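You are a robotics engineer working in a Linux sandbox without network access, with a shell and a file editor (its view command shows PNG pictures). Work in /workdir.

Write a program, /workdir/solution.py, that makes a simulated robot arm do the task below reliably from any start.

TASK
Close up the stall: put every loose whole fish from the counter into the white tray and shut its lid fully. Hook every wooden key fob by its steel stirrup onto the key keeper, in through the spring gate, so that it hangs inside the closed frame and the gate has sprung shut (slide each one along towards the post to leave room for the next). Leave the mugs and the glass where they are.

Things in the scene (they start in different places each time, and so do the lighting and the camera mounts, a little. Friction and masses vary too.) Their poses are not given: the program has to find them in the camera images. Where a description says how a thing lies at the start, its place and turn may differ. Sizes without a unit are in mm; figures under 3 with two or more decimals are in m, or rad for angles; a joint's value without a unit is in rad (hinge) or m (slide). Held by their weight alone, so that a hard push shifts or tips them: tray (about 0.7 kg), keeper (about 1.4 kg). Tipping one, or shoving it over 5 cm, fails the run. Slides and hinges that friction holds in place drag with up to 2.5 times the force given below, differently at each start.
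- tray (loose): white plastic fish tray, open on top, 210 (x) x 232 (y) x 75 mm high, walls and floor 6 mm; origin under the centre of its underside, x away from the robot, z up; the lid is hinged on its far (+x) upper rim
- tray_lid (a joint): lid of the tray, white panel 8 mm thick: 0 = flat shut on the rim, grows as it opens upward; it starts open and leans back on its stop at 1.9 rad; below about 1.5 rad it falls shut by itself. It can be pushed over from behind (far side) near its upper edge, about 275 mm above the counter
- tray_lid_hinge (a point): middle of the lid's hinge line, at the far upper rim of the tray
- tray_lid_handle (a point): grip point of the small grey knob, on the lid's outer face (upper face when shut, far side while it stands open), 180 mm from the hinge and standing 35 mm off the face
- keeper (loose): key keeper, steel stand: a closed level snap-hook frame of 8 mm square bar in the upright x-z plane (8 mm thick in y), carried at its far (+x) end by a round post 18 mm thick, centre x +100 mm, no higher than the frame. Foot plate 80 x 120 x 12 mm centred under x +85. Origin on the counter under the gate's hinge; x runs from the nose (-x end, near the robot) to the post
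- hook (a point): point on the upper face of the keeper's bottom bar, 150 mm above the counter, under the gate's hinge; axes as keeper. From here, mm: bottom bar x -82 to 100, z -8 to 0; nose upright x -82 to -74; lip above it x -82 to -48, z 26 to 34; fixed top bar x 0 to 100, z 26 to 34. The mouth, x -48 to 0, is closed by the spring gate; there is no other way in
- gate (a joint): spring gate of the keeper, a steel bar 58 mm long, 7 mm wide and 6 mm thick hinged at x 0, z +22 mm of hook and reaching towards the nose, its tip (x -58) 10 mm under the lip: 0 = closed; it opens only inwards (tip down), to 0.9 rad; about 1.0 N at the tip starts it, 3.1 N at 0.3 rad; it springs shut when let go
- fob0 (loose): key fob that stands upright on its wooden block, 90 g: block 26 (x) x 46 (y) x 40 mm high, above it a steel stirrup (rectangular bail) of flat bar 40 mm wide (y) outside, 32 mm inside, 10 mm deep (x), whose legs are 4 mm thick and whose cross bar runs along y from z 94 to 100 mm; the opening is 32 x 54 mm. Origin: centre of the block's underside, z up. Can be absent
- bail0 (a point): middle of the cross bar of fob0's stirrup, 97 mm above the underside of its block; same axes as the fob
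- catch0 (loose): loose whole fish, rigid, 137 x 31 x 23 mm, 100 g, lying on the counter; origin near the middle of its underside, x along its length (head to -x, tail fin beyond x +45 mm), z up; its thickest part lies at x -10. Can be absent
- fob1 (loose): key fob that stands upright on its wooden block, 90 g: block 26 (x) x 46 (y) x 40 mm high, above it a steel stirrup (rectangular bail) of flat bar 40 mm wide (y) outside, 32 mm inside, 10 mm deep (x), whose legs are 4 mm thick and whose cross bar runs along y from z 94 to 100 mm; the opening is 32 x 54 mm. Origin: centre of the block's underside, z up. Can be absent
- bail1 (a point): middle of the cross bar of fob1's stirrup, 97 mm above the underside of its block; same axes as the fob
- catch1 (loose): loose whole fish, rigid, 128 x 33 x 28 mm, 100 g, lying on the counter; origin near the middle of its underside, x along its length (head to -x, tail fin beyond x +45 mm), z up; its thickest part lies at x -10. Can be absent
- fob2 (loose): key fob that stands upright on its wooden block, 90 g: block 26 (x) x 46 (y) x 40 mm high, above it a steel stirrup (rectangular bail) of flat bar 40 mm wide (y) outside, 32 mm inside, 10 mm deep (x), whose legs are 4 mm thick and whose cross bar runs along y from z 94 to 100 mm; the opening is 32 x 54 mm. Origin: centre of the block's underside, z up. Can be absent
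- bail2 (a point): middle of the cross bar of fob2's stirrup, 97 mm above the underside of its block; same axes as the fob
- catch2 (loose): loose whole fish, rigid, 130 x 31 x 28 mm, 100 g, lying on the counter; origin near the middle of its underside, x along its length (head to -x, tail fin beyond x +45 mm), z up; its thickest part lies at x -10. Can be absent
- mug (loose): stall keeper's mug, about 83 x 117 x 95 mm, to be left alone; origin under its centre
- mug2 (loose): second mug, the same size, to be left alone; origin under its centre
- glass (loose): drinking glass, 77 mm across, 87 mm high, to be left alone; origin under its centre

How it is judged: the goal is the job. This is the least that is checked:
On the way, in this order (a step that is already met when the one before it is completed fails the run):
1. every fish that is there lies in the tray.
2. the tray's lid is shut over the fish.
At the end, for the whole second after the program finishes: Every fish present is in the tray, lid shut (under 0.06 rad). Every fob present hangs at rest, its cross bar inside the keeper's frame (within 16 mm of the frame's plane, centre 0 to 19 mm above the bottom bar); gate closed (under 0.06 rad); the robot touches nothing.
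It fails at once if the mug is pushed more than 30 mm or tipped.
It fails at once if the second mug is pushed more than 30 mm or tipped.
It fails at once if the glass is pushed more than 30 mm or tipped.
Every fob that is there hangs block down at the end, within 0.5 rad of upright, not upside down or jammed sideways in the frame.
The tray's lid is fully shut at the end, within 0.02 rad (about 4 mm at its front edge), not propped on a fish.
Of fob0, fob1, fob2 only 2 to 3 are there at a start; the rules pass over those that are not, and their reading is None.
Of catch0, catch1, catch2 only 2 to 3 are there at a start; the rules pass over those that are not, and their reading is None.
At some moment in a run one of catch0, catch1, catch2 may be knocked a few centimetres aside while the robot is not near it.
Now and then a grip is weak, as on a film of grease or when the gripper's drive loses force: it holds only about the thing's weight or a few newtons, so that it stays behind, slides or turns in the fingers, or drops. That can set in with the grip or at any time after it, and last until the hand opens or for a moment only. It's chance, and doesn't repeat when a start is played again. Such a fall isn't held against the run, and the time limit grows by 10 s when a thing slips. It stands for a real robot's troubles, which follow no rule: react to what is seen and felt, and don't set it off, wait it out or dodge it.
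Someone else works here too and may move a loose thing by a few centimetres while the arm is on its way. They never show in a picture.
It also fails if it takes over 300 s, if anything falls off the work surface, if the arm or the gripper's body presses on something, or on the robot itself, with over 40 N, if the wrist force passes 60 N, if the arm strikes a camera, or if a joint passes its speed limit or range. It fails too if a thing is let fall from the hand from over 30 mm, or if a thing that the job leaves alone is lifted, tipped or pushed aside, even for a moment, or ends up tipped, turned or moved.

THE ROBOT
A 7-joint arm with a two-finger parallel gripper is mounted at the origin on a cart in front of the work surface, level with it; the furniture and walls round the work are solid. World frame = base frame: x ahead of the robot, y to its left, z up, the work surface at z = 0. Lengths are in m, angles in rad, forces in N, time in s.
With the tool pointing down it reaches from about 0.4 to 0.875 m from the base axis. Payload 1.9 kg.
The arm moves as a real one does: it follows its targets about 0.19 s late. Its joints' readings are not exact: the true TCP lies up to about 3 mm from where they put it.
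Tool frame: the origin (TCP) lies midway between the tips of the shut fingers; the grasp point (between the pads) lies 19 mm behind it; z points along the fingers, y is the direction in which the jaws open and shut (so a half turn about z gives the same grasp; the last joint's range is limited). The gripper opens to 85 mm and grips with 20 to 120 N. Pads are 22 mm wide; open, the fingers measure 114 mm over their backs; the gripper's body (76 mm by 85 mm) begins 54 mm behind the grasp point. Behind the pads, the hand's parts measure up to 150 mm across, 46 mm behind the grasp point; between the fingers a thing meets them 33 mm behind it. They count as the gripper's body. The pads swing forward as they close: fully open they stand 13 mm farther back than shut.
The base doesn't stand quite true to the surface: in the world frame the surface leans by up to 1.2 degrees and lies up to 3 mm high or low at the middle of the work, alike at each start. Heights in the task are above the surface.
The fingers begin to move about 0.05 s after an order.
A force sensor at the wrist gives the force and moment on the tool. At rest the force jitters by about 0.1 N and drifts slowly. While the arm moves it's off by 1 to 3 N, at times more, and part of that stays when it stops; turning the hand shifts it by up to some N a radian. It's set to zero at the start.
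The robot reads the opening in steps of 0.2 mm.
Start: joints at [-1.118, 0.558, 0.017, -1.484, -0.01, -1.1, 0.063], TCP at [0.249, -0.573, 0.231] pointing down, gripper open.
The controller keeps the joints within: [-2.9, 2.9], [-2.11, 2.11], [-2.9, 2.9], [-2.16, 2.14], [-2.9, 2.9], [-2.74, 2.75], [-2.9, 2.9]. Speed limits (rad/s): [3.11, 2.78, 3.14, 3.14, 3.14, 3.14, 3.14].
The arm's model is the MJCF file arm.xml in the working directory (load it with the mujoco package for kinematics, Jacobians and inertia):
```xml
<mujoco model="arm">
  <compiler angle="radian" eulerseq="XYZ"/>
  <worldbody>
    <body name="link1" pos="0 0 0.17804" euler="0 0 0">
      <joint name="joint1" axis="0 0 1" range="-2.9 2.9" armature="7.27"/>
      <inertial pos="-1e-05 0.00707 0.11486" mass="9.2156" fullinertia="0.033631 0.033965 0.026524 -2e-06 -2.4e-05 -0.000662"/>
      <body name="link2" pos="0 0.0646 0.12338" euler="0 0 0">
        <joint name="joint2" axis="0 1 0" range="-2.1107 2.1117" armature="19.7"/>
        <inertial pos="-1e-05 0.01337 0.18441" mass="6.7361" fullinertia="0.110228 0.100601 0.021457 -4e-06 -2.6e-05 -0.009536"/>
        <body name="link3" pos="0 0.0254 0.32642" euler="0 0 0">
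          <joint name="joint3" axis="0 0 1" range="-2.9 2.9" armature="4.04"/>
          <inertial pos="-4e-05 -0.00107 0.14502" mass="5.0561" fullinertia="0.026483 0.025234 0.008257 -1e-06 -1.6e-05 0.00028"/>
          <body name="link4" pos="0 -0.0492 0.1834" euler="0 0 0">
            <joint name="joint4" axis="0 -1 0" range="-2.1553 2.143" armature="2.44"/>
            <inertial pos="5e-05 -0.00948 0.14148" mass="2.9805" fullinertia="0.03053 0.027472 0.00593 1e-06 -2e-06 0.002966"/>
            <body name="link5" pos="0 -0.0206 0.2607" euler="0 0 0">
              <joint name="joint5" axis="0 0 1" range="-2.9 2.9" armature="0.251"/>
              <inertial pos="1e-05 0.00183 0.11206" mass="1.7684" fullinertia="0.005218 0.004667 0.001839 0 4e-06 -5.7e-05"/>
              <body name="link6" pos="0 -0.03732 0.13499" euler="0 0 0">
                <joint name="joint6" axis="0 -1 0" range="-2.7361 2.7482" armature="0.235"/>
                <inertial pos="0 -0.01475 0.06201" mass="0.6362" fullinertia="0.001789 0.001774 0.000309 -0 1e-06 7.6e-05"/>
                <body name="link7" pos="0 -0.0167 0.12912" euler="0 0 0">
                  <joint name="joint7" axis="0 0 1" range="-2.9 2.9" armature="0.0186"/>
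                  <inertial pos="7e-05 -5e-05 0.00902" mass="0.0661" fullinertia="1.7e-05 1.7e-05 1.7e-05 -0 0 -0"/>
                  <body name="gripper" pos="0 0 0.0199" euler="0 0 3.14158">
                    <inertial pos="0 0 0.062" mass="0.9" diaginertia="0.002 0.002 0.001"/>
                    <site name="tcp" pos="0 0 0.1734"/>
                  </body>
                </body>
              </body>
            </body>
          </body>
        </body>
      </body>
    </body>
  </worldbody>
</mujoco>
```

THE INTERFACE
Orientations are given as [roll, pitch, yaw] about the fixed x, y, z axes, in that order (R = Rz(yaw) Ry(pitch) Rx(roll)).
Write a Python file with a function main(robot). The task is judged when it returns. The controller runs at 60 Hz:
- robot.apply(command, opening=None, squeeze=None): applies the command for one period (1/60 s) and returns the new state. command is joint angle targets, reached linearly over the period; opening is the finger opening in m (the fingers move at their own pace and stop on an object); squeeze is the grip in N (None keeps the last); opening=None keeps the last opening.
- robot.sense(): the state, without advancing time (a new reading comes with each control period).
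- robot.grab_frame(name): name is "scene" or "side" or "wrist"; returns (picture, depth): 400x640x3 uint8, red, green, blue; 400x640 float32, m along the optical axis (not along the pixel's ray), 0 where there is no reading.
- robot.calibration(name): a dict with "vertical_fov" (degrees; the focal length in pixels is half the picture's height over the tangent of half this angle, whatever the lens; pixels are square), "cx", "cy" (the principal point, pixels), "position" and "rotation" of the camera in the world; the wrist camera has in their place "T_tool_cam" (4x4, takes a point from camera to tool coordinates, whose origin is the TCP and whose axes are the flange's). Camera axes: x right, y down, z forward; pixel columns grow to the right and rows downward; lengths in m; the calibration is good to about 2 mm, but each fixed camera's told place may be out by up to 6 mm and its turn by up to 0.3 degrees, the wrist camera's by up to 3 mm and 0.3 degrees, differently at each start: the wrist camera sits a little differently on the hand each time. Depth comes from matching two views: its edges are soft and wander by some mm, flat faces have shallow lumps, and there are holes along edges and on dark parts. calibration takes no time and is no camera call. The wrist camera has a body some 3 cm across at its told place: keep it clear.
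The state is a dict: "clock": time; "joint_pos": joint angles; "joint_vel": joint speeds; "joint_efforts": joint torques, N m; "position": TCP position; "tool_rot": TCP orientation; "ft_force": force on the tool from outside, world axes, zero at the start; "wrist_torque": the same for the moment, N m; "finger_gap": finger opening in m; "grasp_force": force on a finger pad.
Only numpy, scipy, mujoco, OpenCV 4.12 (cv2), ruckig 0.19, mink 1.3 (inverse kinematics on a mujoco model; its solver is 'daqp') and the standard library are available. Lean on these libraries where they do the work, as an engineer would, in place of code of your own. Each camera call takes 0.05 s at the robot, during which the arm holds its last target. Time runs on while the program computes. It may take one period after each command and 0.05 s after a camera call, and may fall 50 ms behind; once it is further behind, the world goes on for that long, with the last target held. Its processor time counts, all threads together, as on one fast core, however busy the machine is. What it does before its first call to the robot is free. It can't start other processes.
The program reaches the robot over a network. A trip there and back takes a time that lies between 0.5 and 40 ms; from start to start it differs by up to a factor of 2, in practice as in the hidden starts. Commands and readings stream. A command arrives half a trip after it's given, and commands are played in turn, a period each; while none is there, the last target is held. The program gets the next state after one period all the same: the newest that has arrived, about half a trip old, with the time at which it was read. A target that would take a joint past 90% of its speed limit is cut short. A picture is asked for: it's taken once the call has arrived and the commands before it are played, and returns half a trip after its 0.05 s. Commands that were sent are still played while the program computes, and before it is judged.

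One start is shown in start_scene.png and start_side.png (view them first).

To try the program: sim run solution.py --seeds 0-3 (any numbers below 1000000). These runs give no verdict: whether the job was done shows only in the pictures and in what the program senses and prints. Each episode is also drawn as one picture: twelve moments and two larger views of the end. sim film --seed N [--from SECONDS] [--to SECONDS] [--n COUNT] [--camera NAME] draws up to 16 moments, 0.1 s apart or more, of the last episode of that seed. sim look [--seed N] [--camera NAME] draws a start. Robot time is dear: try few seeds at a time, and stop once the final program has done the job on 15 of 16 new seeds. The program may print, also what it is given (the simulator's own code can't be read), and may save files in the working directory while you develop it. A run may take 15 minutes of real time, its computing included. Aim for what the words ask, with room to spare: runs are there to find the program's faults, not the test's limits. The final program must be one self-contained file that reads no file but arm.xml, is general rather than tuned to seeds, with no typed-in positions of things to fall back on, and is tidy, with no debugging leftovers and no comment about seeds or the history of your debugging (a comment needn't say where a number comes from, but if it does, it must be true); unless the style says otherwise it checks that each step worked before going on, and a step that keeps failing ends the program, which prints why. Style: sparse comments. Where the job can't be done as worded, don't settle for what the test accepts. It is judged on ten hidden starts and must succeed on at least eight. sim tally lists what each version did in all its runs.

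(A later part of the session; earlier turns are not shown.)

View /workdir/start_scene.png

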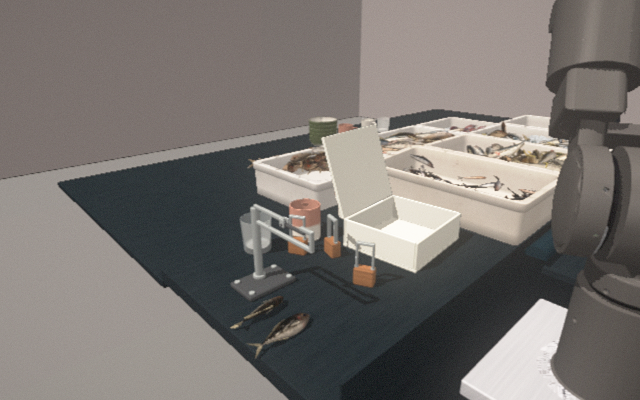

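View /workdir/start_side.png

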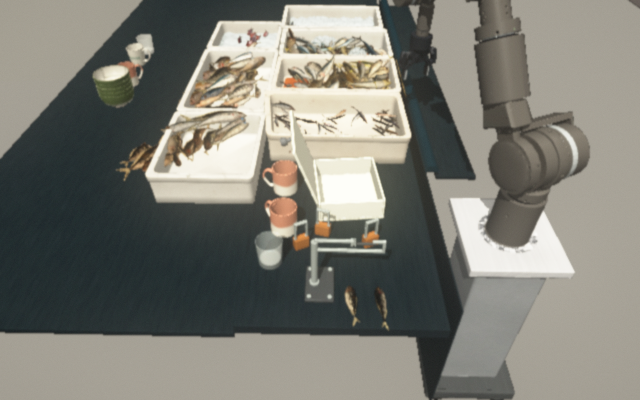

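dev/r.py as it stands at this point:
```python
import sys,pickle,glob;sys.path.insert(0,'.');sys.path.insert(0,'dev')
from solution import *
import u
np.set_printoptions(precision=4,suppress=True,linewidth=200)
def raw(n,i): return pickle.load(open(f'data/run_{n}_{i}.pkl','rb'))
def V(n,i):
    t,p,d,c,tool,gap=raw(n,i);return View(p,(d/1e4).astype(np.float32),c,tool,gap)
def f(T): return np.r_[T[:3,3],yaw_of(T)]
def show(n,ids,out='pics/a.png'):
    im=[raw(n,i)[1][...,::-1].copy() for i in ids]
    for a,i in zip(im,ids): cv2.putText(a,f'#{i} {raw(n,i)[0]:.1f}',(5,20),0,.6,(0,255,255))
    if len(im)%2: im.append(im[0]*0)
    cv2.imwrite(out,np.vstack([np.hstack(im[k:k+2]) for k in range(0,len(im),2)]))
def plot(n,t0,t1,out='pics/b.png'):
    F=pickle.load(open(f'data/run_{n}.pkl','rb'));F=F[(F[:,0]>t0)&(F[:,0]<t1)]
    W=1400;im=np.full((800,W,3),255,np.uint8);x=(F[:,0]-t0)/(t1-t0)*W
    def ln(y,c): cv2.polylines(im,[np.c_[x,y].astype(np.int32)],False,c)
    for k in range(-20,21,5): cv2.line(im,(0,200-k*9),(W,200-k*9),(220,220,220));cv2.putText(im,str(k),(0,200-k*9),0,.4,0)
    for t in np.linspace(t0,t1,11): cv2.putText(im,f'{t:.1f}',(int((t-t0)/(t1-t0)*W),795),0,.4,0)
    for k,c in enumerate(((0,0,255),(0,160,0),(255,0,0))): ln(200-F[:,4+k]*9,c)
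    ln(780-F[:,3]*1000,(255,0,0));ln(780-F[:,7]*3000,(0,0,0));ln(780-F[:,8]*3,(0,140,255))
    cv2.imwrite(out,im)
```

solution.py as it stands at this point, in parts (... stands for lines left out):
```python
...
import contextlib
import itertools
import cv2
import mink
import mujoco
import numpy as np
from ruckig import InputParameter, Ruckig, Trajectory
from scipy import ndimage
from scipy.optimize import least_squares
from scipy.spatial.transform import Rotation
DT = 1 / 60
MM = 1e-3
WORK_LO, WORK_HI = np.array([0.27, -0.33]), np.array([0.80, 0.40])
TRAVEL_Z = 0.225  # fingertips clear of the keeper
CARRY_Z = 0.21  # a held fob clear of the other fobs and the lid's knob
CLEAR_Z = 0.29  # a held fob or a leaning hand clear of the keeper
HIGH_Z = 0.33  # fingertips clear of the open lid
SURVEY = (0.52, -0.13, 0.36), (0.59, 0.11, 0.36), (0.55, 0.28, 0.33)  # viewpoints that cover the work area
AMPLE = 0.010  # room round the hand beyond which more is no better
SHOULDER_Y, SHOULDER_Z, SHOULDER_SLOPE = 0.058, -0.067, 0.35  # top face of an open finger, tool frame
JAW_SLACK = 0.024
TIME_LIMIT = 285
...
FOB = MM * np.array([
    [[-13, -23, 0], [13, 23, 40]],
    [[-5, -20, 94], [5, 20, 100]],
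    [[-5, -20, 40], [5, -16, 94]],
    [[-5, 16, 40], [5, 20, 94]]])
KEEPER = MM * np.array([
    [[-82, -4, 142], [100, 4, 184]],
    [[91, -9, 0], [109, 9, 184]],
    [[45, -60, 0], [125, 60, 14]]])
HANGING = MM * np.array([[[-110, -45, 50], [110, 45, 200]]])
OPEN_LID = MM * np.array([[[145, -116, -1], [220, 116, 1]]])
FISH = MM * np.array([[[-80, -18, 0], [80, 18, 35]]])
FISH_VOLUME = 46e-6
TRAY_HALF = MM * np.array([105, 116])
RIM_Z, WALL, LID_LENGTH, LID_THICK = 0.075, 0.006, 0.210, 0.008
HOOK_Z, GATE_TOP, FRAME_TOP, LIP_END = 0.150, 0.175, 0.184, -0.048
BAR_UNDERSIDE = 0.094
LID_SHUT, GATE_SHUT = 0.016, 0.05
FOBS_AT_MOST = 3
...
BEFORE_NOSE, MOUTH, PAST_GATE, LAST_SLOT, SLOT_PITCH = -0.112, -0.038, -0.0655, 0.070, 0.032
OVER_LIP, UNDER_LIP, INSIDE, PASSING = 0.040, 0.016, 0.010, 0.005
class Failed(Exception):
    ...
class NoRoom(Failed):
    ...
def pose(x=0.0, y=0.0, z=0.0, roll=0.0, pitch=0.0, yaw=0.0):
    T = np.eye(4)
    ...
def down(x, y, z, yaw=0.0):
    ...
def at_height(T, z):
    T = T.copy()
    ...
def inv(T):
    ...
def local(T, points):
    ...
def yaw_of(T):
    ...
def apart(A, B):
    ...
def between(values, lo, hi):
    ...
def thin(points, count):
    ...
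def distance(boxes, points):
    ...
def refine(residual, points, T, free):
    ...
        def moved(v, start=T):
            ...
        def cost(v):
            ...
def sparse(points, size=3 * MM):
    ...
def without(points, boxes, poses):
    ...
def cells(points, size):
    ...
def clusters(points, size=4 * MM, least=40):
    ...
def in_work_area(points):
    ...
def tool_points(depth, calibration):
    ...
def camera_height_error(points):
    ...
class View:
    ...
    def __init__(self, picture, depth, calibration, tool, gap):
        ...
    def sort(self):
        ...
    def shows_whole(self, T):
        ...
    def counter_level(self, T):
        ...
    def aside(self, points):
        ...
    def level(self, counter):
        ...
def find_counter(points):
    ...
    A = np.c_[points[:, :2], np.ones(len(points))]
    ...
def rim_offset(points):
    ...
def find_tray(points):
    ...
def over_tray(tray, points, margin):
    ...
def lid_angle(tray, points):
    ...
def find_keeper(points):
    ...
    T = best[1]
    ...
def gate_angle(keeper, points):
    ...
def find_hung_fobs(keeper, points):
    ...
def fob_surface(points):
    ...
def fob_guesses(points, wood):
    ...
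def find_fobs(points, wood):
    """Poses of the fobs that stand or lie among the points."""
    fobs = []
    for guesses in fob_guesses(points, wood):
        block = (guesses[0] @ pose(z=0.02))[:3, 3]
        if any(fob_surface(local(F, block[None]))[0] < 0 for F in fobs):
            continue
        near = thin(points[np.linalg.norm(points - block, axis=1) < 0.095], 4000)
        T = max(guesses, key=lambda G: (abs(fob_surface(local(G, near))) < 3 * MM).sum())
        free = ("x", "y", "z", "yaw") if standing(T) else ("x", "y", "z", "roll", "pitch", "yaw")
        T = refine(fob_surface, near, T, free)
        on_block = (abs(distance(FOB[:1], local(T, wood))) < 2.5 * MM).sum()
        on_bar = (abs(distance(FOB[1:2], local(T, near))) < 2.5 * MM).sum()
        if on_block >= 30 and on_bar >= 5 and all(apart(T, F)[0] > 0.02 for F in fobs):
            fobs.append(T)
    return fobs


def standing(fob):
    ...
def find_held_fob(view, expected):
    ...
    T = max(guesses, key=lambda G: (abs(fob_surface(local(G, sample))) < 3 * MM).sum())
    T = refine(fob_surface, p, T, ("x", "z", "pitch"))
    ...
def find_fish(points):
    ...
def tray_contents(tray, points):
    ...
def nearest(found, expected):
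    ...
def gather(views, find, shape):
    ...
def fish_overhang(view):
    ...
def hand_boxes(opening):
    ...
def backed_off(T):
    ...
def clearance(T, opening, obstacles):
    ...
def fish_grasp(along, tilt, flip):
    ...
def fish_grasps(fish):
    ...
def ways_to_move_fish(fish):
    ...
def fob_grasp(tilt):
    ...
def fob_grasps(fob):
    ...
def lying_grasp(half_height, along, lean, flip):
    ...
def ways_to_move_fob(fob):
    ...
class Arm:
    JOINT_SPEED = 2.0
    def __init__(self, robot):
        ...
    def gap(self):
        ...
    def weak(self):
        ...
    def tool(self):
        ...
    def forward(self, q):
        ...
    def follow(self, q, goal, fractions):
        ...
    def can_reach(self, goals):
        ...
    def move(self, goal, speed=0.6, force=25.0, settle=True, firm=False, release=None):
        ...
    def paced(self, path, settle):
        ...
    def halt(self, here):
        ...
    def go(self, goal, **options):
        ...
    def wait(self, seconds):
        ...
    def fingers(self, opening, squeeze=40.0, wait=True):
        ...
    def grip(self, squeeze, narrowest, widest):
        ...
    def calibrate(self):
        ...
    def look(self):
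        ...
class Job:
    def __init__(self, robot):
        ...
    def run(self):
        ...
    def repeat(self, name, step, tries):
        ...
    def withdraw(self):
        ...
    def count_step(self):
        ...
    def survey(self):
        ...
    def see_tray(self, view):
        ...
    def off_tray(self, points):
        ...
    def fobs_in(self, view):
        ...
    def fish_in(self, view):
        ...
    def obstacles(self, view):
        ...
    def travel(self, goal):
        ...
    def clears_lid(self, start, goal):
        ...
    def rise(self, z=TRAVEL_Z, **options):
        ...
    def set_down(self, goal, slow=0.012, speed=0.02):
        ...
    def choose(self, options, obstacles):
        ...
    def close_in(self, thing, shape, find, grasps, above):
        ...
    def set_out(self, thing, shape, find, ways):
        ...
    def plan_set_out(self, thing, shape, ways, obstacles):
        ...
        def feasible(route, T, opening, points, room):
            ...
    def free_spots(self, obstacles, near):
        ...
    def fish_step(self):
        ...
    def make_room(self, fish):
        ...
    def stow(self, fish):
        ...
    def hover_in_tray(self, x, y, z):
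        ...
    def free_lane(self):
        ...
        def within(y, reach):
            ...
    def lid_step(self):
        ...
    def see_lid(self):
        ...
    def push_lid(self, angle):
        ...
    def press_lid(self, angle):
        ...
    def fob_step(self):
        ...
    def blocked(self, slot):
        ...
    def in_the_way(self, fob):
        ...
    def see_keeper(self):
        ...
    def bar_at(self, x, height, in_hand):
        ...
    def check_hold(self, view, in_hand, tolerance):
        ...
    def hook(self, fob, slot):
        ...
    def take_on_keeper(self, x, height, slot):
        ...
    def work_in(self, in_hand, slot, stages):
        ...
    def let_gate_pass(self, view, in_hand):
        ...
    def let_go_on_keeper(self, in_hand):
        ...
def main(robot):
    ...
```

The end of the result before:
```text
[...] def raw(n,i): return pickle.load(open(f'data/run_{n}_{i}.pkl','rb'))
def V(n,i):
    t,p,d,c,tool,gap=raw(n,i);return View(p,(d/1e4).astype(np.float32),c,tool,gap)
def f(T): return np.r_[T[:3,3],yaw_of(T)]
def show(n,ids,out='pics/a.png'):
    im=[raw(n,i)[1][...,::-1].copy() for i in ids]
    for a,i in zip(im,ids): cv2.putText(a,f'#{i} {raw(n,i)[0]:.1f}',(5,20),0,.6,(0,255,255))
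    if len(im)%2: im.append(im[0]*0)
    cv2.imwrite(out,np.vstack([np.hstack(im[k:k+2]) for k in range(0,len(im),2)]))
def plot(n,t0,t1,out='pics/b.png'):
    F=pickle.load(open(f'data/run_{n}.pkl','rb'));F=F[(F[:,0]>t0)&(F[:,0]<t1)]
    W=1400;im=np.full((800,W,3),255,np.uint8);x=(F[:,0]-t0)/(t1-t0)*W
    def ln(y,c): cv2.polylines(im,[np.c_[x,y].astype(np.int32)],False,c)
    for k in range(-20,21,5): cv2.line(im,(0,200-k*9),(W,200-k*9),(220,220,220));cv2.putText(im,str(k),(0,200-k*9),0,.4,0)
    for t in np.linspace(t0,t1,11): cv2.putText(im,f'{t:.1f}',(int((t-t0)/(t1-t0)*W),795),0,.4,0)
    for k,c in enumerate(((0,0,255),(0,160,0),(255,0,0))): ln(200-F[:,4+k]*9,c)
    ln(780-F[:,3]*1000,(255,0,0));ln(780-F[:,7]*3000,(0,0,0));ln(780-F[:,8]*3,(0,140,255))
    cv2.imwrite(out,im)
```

```bash
cd /workdir && cat solution.py dev/log.py > dev/run.py && sim run dev/run.py --seeds 405 2>&1 | tail -50
```

```text
seed 405: ran (153.31 s, 4.08 s of it while the program computed)
  peaks (forces smoothed over 0.04 s; joint_speed as a share of its limit): {'wrist_N': 15.18, 'joint_speed': 0.58}; upsets: ['catch2 knocked at 61.1 s']
  printed:
    [5.2] #2 survey fish [0.603 0.282 0.    1.793] [0.417 0.283 0.    1.91 ] [0.505 0.284 0.    1.727] fobs [0.587 0.031 0.    1.513 1.   ] [0.462 0.011 0.    1.857 1.   ] stowed 0
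    found 3 fish and 2 fobs
    [53.0] #20 survey fish fobs [ 0.587  0.031 -0.     1.513  1.   ] [0.462 0.011 0.    1.874 1.   ] stowed 3
    [55.4] #21 lid 1.8888 [ 0.4834 -0.1496  0.      0.0874]
    [63.3] #22 lid -0.0005 [ 0.4834 -0.1496  0.      0.0874]
    [67.0] #25 survey fish fobs [ 0.586  0.032 -0.     1.526  1.   ] [0.462 0.012 0.    1.847 1.   ] stowed 3
    [68.6] #26 keeper [ 0.5125  0.1568  0.0002 -0.1244] [] 0.006
    73 s, hooking the fobs: the grip went weak
    [80.8] #31 survey fish fobs [ 0.583  0.032 -0.     1.502  1.   ] [0.462 0.011 0.    1.87  1.   ] stowed 3
    [82.4] #32 keeper [ 0.512   0.1568  0.0002 -0.1236] [] 0.0
    87 s, hooking the fobs: the grip went weak
    [94.8] #37 survey fish fobs [ 0.579  0.033 -0.     1.544  1.   ] [0.462 0.011 0.    1.864 1.   ] stowed 3
    [96.5] #38 keeper [ 0.5122  0.1568  0.0001 -0.123 ] [] -0.002
    [115.8] #47 keeper [ 0.5124  0.1566  0.     -0.1225] [0.0702 0.0006] -0.002
    118 s, hooking the fobs: it is no longer where it was seen
    [122.8] #51 survey fish fobs [0.462 0.011 0.    1.872 1.   ] stowed 3
    [124.5] #52 keeper [ 0.5134  0.1567  0.0002 -0.1239] [0.0695 0.0005] 0.007
    126 s, hooking the fobs: it is no longer where it was seen
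    [131.4] #56 survey fish fobs [0.461 0.015 0.    1.881 1.   ] stowed 3
    [132.9] #57 keeper [ 0.5129  0.1572  0.0002 -0.1238] [0.0698 0.0003] 0.006
    135 s, hooking the fobs: it is no longer where it was seen
    [139.8] #61 survey fish fobs [0.462 0.011 0.    1.885 1.   ] stowed 3
    [141.4] #62 keeper [ 0.5117  0.1574  0.0002 -0.1247] [0.0708 0.0003] 0.005
    143 s, hooking the fobs: it is no longer where it was seen
    [148.3] #66 survey fish fobs [0.463 0.011 0.    1.879 1.   ] stowed 3
    [149.9] #67 keeper [ 0.5126  0.1573  0.0001 -0.1245] [0.07   0.0005] -0.001
    152 s, hooking the fobs: it is no longer where it was seen
    stopped: hooking the fobs failed 5 times in a row, last because it is no longer where it was seen
    [152.0] data/run_04843.pkl
    weak 73.3 74.28 pos [0.5846 0.0365 0.0774] N 8.9 gap 0.0398 0.0398
    weak 87.16 88.19 pos [0.5809 0.0372 0.0773] N 1.8 gap 0.0398 0.04
seed 405 drawn, picture: /workdir/pics/film_85_405.png
1 run
```

```bash
cd /workdir && cat > /tmp/a.py <<'E'
import sys;sys.path.insert(0,'dev')
from r import *
n='04843'
show(n,[48,53,58,63])
for i in (48,53,58,63,68):
    v=V(n,i)
    P=v.points[np.linalg.norm(v.points[:,:2]-[.462,.011],axis=1)<.04]
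    W=v.wood[np.linalg.norm(v.wood[:,:2]-[.462,.011],axis=1)<.04]
    print(i,f(v.tool),len(P),len(W),np.histogram(P[:,2],np.arange(0,.12,.01))[0])
    for g in fob_guesses(P,W):
        print('  guess',len(g),f(g[0]))
        near=thin(P,4000)
        T=max(g,key=lambda G:(abs(fob_surface(local(G,near)))<3*MM).sum())
        free = ("x", "y", "z", "yaw") if standing(T) else ("x", "y", "z", "roll", "pitch", "yaw")
        T=refine(fob_surface,near,T,free)
        print('   ',f(T),T[2,2],(abs(distance(FOB[:1], local(T, W))) < 2.5 * MM).sum(),(abs(distance(FOB[1:2], local(T, near))) < 2.5 * MM).sum())
    print([f(T) for T in find_fobs(v.points,v.wood)])
E
python3 /tmp/a.py
```

View /workdir/pics/a.png

```text
48 [ 0.4621  0.0118  0.2249 -1.2775] 828 2 [  2   1  16 297 232   5   6   2   1 144 122]
  guess 2 [0.461  0.0156 0.     0.2927]
    [0.4618 0.017  0.     1.8544] 1.0 2 263
[array([0.5827, 0.1471, 0.0563, 3.0168])]
53 [ 0.4623  0.0117  0.225  -1.2696] 789 1 [  2   1  12 282 248   3   1   1   3 142  94]
  guess 2 [0.461  0.0152 0.     0.298 ]
    [ 0.4616  0.0171 -0.      1.8675] 0.9999999999999997 1 235
[array([0.5823, 0.1464, 0.0564, 2.9974])]
58 [ 0.4611  0.0161  0.2249 -1.2602] 822 28 [  7   5   1 319 196   2   2   2   3 162 123]
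  guess 2 [0.4602 0.0153 0.     0.2853]
    [ 0.4609  0.0167 -0.0001  1.8589] 1.0 28 285
[array([0.5826, 0.1466, 0.0565, 2.994 ])]
63 [ 0.4623  0.0114  0.225  -1.2565] 834 3 [  9   4   6 276 257   3   1   0   3 148 127]
  guess 2 [0.4615 0.0154 0.     0.2863]
    [0.4612 0.0168 0.0001 1.8694] 1.0 3 268
[array([0.5823, 0.1467, 0.0564, 3.0037])]
68 [ 0.4625  0.012   0.225  -1.2629] 846 0 [  2   4   3 301 257   2   5   1   2 139 130]
  guess 2 [0.4607 0.0166 0.     0.2895]
    [0.4586 0.0162 0.0001 1.8687] 1.0 0 268
[array([0.5827, 0.1467, 0.0564, 3.0074])]
```

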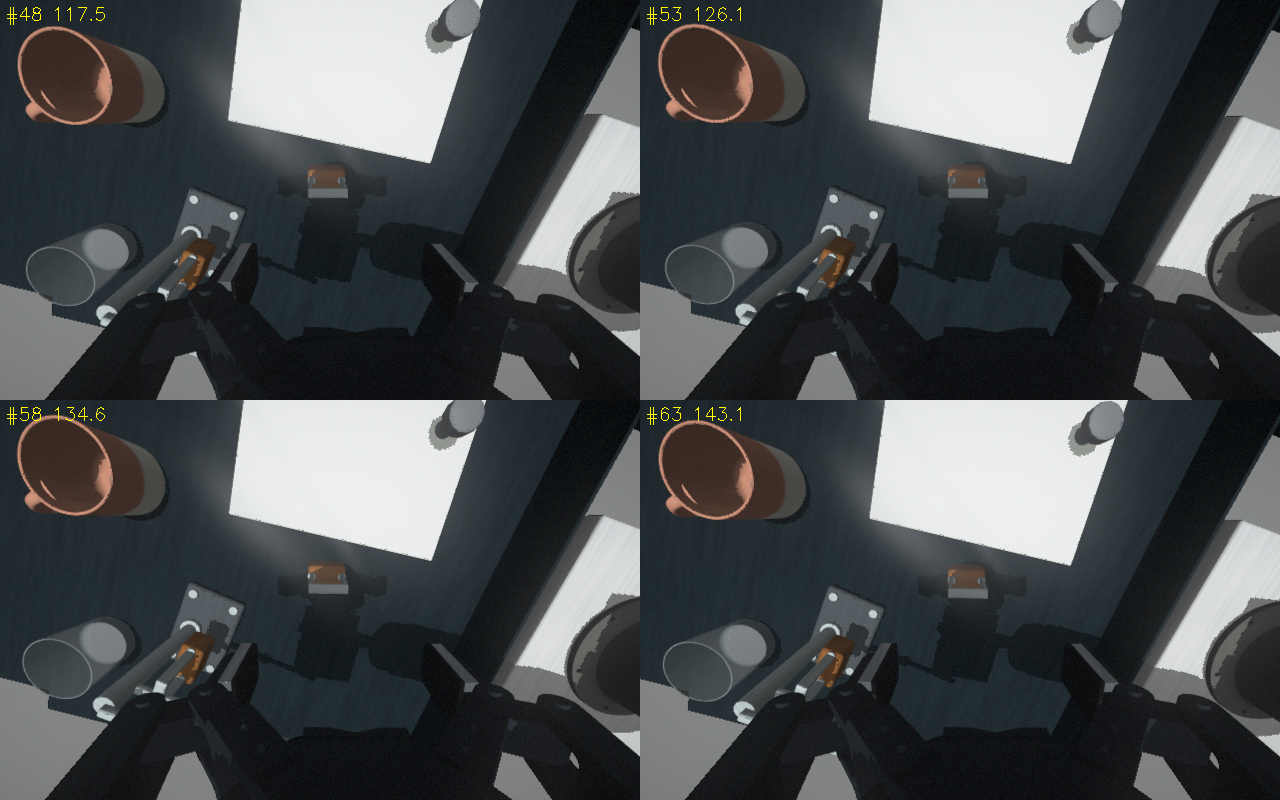

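```bash
cd /workdir && ls data/run_*_*.pkl | wc -l; nproc; cat > /tmp/b.py <<'E'
import sys;sys.path.insert(0,'dev')
from r import *
import re,os
from multiprocessing import Pool
def one(fn):
    m=re.match(r'data/run_(\d+)_(\d+).pkl',fn);n,i=m[1],int(m[2])
    try:v=V(n,i)
    except Exception as e: return []
    out=[]
    for g in fob_guesses(v.points,v.wood[:0]):
        block=(g[0]@pose(z=.02))[:3,3]
        near=thin(v.points[np.linalg.norm(v.points-block,axis=1)<.095],4000)
        T=max(g,key=lambda G:(abs(fob_surface(local(G,near)))<3*MM).sum())
        T=refine(fob_surface,near,T,("x","y","z","yaw"))
        wood=(abs(distance(FOB[:1], local(T, v.wood))) < 2.5 * MM).sum()
        p=local(T,v.points);p=p[(abs(p[:,0])<.02)&(abs(p[:,1])<.03)&(p[:,2]<.11)&(p[:,2]>.02)]
        top=((abs(p[:,2]-.04)<2.5*MM)&(abs(p[:,0])<.011)&(abs(p[:,1])<.015)).sum()
        bar=(abs(distance(FOB[1:2],p))<2.5*MM).sum()
        fit=(abs(fob_surface(p))<3*MM).mean() if len(p) else 0
        out.append((n,i,wood,top,bar,fit,*f(T)))
    return out
if __name__=='__main__':
    fs=sorted(glob.glob('data/run_*_*.pkl'))
    with Pool(4) as P: R=sum(P.map(one,fs,20),[])
    pickle.dump(R,open('/tmp/R.pkl','wb'))
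    A=np.array([r[2:] for r in R],float)
    y=A[:,0]>=30
    print(len(A),y.sum())
    for k in (1,2,3): print(k,np.percentile(A[y,k],[0,1,5,25,50]))
    for r in R:
        if r[2]<30 and r[3]>=10: print(r[:5],np.round(r[5:],3))
E
OMP_NUM_THREADS=1 python3 /tmp/b.py
```

```text
85
4
145 123
1 [ 32.    39.22  45.2  176.   246.  ]
2 [ 78.    78.44  84.1  114.   190.  ]
3 [0.9656 0.9739 0.98   0.9934 0.9974]
('04843', 0, np.int64(0), np.int64(12), np.int64(98)) [ 0.489  0.716  0.013 -0.005  1.837]
('04843', 24, np.int64(0), np.int64(33), np.int64(147)) [ 0.398  0.692 -0.17  -0.004  2.249]
('04843', 31, np.int64(0), np.int64(35), np.int64(167)) [ 0.39   0.694  0.002 -0.004  2.677]
('04843', 31, np.int64(0), np.int64(72), np.int64(352)) [ 0.429  0.729 -0.053 -0.006  1.724]
('04843', 36, np.int64(0), np.int64(39), np.int64(123)) [ 0.377  0.692 -0.17  -0.003  2.265]
('04843', 37, np.int64(0), np.int64(47), np.int64(184)) [ 0.386  0.695  0.004 -0.006  2.633]
('04843', 37, np.int64(0), np.int64(48), np.int64(230)) [ 0.43   0.729  0.016 -0.006  1.259]
('04843', 48, np.int64(2), np.int64(341), np.int64(263)) [0.99  0.462 0.017 0.    1.854]
('04843', 5, np.int64(27), np.int64(179), np.int64(254)) [ 1.     0.461  0.014 -0.     1.876]
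('04843', 50, np.int64(0), np.int64(40), np.int64(169)) [ 0.414  0.688 -0.172 -0.006  2.367]
('04843', 51, np.int64(0), np.int64(75), np.int64(306)) [ 0.423  0.735 -0.051 -0.005  1.866]
('04843', 53, np.int64(1), np.int64(352), np.int64(235)) [ 0.997  0.462  0.017 -0.     1.868]
('04843', 55, np.int64(0), np.int64(38), np.int64(192)) [ 0.426  0.698 -0.167 -0.006  2.049]
('04843', 55, np.int64(0), np.int64(25), np.int64(134)) [ 0.423  0.751 -0.035 -0.006  2.82 ]
('04843', 58, np.int64(28), np.int64(348), np.int64(285)) [ 0.998  0.461  0.017 -0.     1.859]
('04843', 60, np.int64(0), np.int64(24), np.int64(103)) [ 0.404  0.753 -0.031 -0.003  2.937]
('04843', 61, np.int64(0), np.int64(40), np.int64(212)) [ 0.423  0.729  0.016 -0.006  1.29 ]
('04843', 63, np.int64(3), np.int64(354), np.int64(268)) [0.991 0.461 0.017 0.    1.869]
('04843', 68, np.int64(0), np.int64(357), np.int64(268)) [0.982 0.459 0.016 0.    1.869]
```

```bash
cd /workdir && python3 - <<'E'
s=open('solution.py').read()
s=s.replace('''        if on_block >= 30 and on_bar >= 5 and all(apart(T, F)[0] > 0.02 for F in fobs):
            fobs.append(T)
    return fobs

''','''        wooden = on_block >= 30 and on_bar >= 5
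        if (wooden or fob_shaped(local(T, near))) and all(apart(T, F)[0] > 0.02 for F in fobs):
            fobs.append(T)
    return fobs


def fob_shaped(p):
    """Whether points in a fob's frame show its cross bar, the top of its block and little else.

    Glare can wash out the wood's colour.
    """
    p = p[(abs(p[:, :2]) < [0.02, 0.03]).all(axis=1) & between(p[:, 2], 0.02, 0.11)]
    on_top = (abs(p - [0, 0, 0.04]) < [0.011, 0.015, 0.0025]).all(axis=1)
    on_bar = abs(distance(FOB[1:2], p)) < 2.5 * MM
    return min(on_top.sum(), on_bar.sum()) >= 25 and (abs(fob_surface(p)) < 3 * MM).mean() > 0.9

''')
open('solution.py','w').write(s)
E
cat > /tmp/c.py <<'E'
import sys;sys.path.insert(0,'dev')
from r import *
import re
for fn in sorted(glob.glob('data/run_04843_*.pkl'),key=lambda s:int(s.split('_')[-1][:-4])):
    i=int(fn.split('_')[-1][:-4]);v=V('04843',i)
    print(i,[f(T)[:3].round(3) for T in find_fobs(v.points,v.wood[:0])])
E
python3 /tmp/c.py | awk '{printf "%s; ",$0}' | sed 's/array//g'; echo; cat solution.py dev/log.py > dev/run.py && sim run dev/run.py --seeds 405 2>&1 | tail -30
```

```bash
cd /workdir && cat > dev/mont.py <<'E'
import sys,glob,cv2,numpy as np,os
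ims=[]
for s in sys.argv[1:]:
    im=cv2.resize(cv2.imread(max(glob.glob(f'pics/film_*_{s}.png'),key=os.path.getmtime))[675:],(900,338))
    cv2.putText(im,s,(400,30),0,.9,(0,255,255),2);ims.append(im)
if len(ims)%2: ims.append(ims[0]*0)
cv2.imwrite('pics/m.png',np.vstack([np.hstack(ims[k:k+2]) for k in range(0,len(ims),2)]))
E
python3 dev/mont.py 400 401 402 403 404 405 406 407; sim tally solution.py | tail -30
```

View /workdir/pics/m.png

```text
0 [([ 0.46 ,  0.013, -0.   ]), ([0.584, 0.033, 0.001])]; 1 [([0.462, 0.012, 0.001]), ([0.587, 0.032, 0.002])]; 2 [([0.46 , 0.015, 0.   ]), ([0.585, 0.033, 0.001])]; 3 []; 4 []; 5 [([ 0.461,  0.014, -0.   ]), ([ 0.586,  0.033, -0.   ])]; 6 [([ 0.461,  0.013, -0.001])]; 7 [([ 0.461,  0.013, -0.   ]), ([ 0.587,  0.032, -0.   ])]; 8 []; 9 []; 10 [([ 0.461,  0.014, -0.   ]), ([ 0.587,  0.033, -0.   ])]; 11 [([ 0.462,  0.013, -0.   ])]; 12 [([0.462, 0.014, 0.   ]), ([ 0.587,  0.032, -0.   ])]; 13 []; 14 []; 15 [([ 0.462,  0.014, -0.   ]), ([ 0.587,  0.033, -0.   ])]; 16 [([ 0.462,  0.013, -0.001])]; 17 [([ 0.463,  0.014, -0.   ]), ([ 0.587,  0.032, -0.   ])]; 18 [([ 0.461,  0.013, -0.001]), ([ 0.586,  0.032, -0.   ])]; 19 [([0.462, 0.011, 0.   ]), ([ 0.587,  0.031, -0.   ])]; 20 [([0.461, 0.013, 0.   ]), ([0.586, 0.032, 0.   ])]; 21 [([ 0.461,  0.013, -0.   ]), ([ 0.586,  0.032, -0.   ])]; 22 [([ 0.461,  0.014, -0.   ]), ([ 0.586,  0.033, -0.   ])]; 23 [([ 0.461,  0.014, -0.   ]), ([ 0.588,  0.032, -0.   ])]; 24 [([0.462, 0.012, 0.   ]), ([ 0.587,  0.032, -0.   ])]; 25 [([0.461, 0.014, 0.   ]), ([0.586, 0.032, 0.   ])]; 26 [([0.461, 0.013, 0.   ]), ([0.586, 0.032, 0.   ])]; 27 [([ 0.461,  0.018, -0.   ]), ([0.586, 0.036, 0.   ])]; 28 [([ 0.461,  0.017, -0.   ]), ([0.586, 0.036, 0.   ])]; 29 [([ 0.461,  0.014, -0.   ]), ([0.582, 0.033, 0.   ])]; 30 [([0.462, 0.011, 0.   ]), ([0.583, 0.032, 0.   ])]; 31 [([0.461, 0.014, 0.   ]), ([0.583, 0.033, 0.   ])]; 32 [([0.461, 0.013, 0.   ]), ([0.582, 0.033, 0.   ])]; 33 [([ 0.461,  0.018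, -0.   ]), ([0.584, 0.037, 0.   ])]; 34 [([ 0.461,  0.017, -0.   ]), ([0.582, 0.037, 0.   ])]; 35 [([ 0.461,  0.013, -0.   ]), ([ 0.58 ,  0.034, -0.   ])]; 36 [([0.462, 0.011, 0.   ]), ([ 0.579,  0.033, -0.   ])]; 37 [([0.461, 0.014, 0.   ]), ([0.579, 0.033, 0.   ])]; 38 [([0.461, 0.013, 0.   ]), ([0.579, 0.033, 0.   ])]; 39 [([ 0.461,  0.018, -0.   ]), ([0.579, 0.038, 0.   ])]; 40 [([ 0.461,  0.017, -0.   ]), ([0.578, 0.037, 0.   ])]; 41 [([ 0.461,  0.016, -0.   ])]; 42 [([ 0.462,  0.013, -0.   ])]; 43 [([ 0.461,  0.014, -0.   ])]; 44 [([0.462, 0.014, 0.   ])]; 45 [([0.462, 0.013, 0.   ])]; 46 [([0.462, 0.014, 0.   ])]; 47 [([ 0.461,  0.013, -0.   ])]; 48 [([0.462, 0.017, 0.   ])]; 49 [([ 0.461,  0.013, -0.   ])]; 50 [([0.462, 0.011, 0.   ])]; 51 [([0.461, 0.013, 0.   ])]; 52 [([0.461, 0.013, 0.   ])]; 53 [([ 0.462,  0.017, -0.   ])]; 54 [([ 0.461,  0.013, -0.   ])]; 55 [([0.461, 0.016, 0.   ])]; 56 [([0.461, 0.013, 0.   ])]; 57 [([ 0.461,  0.014, -0.   ])]; 58 [([ 0.461,  0.017, -0.   ])]; 59 [([ 0.461,  0.013, -0.   ])]; 60 [([0.462, 0.011, 0.   ])]; 61 [([0.461, 0.014, 0.   ])]; 62 [([ 0.461,  0.014, -0.   ])]; 63 [([0.461, 0.017, 0.   ])]; 64 [([ 0.461,  0.013, -0.   ])]; 65 [([0.463, 0.012, 0.001])]; 66 [([0.461, 0.014, 0.   ])]; 67 [([ 0.461,  0.014, -0.   ])]; 68 [([0.459, 0.016, 0.   ])]; 
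seed 405: ran (113.67 s, 2.43 s of it while the program computed)
  peaks (forces smoothed over 0.04 s; joint_speed as a share of its limit): {'wrist_N': 15.31, 'joint_speed': 0.5}; upsets: ['catch2 knocked at 61.1 s']
  printed:
    [5.2] #2 survey fish [0.603 0.282 0.    1.793] [0.417 0.283 0.    1.91 ] [0.505 0.284 0.    1.727] fobs [0.587 0.031 0.    1.513 1.   ] [0.462 0.011 0.    1.857 1.   ] stowed 0
    found 3 fish and 2 fobs
    [53.1] #20 survey fish fobs [ 0.586  0.032 -0.     1.484  1.   ] [0.462 0.011 0.    1.838 1.   ] stowed 3
    [55.3] #21 lid 1.8875 [ 0.4836 -0.1496  0.      0.087 ]
    [63.2] #22 lid -0.0003 [ 0.4836 -0.1496  0.      0.087 ]
    [66.9] #25 survey fish fobs [ 0.586  0.032 -0.     1.512  1.   ] [0.462 0.011 0.    1.901 1.   ] stowed 3
    [68.5] #26 keeper [ 0.5116  0.1567  0.0004 -0.1232] [] 0.007
    [87.9] #35 keeper [ 0.5127  0.1567  0.0001 -0.1228] [0.0696 0.0003] 0.006
    [106.4] #44 keeper [ 0.513   0.1567 -0.     -0.1227] [0.0702 0.0004 0.0386 0.0005] -0.0
    [110.8] #47 survey fish fobs stowed 3
    done: 3 fish in the tray, lid shut, 2 fobs on the keeper
    [112.4] data/run_04843.pkl
seed 405 drawn, picture: /workdir/pics/film_86_405.png
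1 run
```

```text
versions 1-12: 25 runs
version 13, dev/run.py: 8 runs, on seeds 20-27; peak wrist force 61 N, highest fall 2 mm, largest shift of a thing to be left alone 0 mm
version 14, dev/ia.py: 1 runs, on seeds 25; peak wrist force 33 N, highest fall 2 mm, largest shift of a thing to be left alone 0 mm
version 15, solution.py: 16 runs, on seeds 100-115; peak wrist force 60 N, highest fall 6 mm, largest shift of a thing to be left alone 205 mm
version 16, dev/run.py: 1 runs, on seeds 115; peak wrist force 28 N, highest fall 0 mm, largest shift of a thing to be left alone 0 mm
version 17, dev/run.py: 4 runs, on seeds 110,115,214,233; peak wrist force 16 N, highest fall 2 mm, largest shift of a thing to be left alone 0 mm
version 18, solution.py: 16 runs, on seeds 300-315; peak wrist force 22 N, highest fall 130 mm, largest shift of a thing to be left alone 0 mm
version 19, dev/run.py: 1 runs, on seeds 308; peak wrist force 11 N, highest fall 119 mm, largest shift of a thing to be left alone 0 mm
version 20, dev/run.py: 3 runs, on seeds 5,115,308; peak wrist force 15 N, highest fall 12 mm, largest shift of a thing to be left alone 0 mm
version 21, dev/run.py: 1 runs, on seeds 308; peak wrist force 11 N, highest fall 8 mm, largest shift of a thing to be left alone 0 mm
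version 22, solution.py: 8 runs, on seeds 400-407; peak wrist force 22 N, highest fall 3 mm, largest shift of a thing to be left alone 0 mm
version 23, dev/run.py: 1 runs, on seeds 405; peak wrist force 15 N, highest fall 3 mm, largest shift of a thing to be left alone 0 mm
version 24, dev/run.py: 1 runs, on seeds 405; peak wrist force 15 N, highest fall 2 mm, largest shift of a thing to be left alone 0 mm
The program as it stands hasn't run.
```

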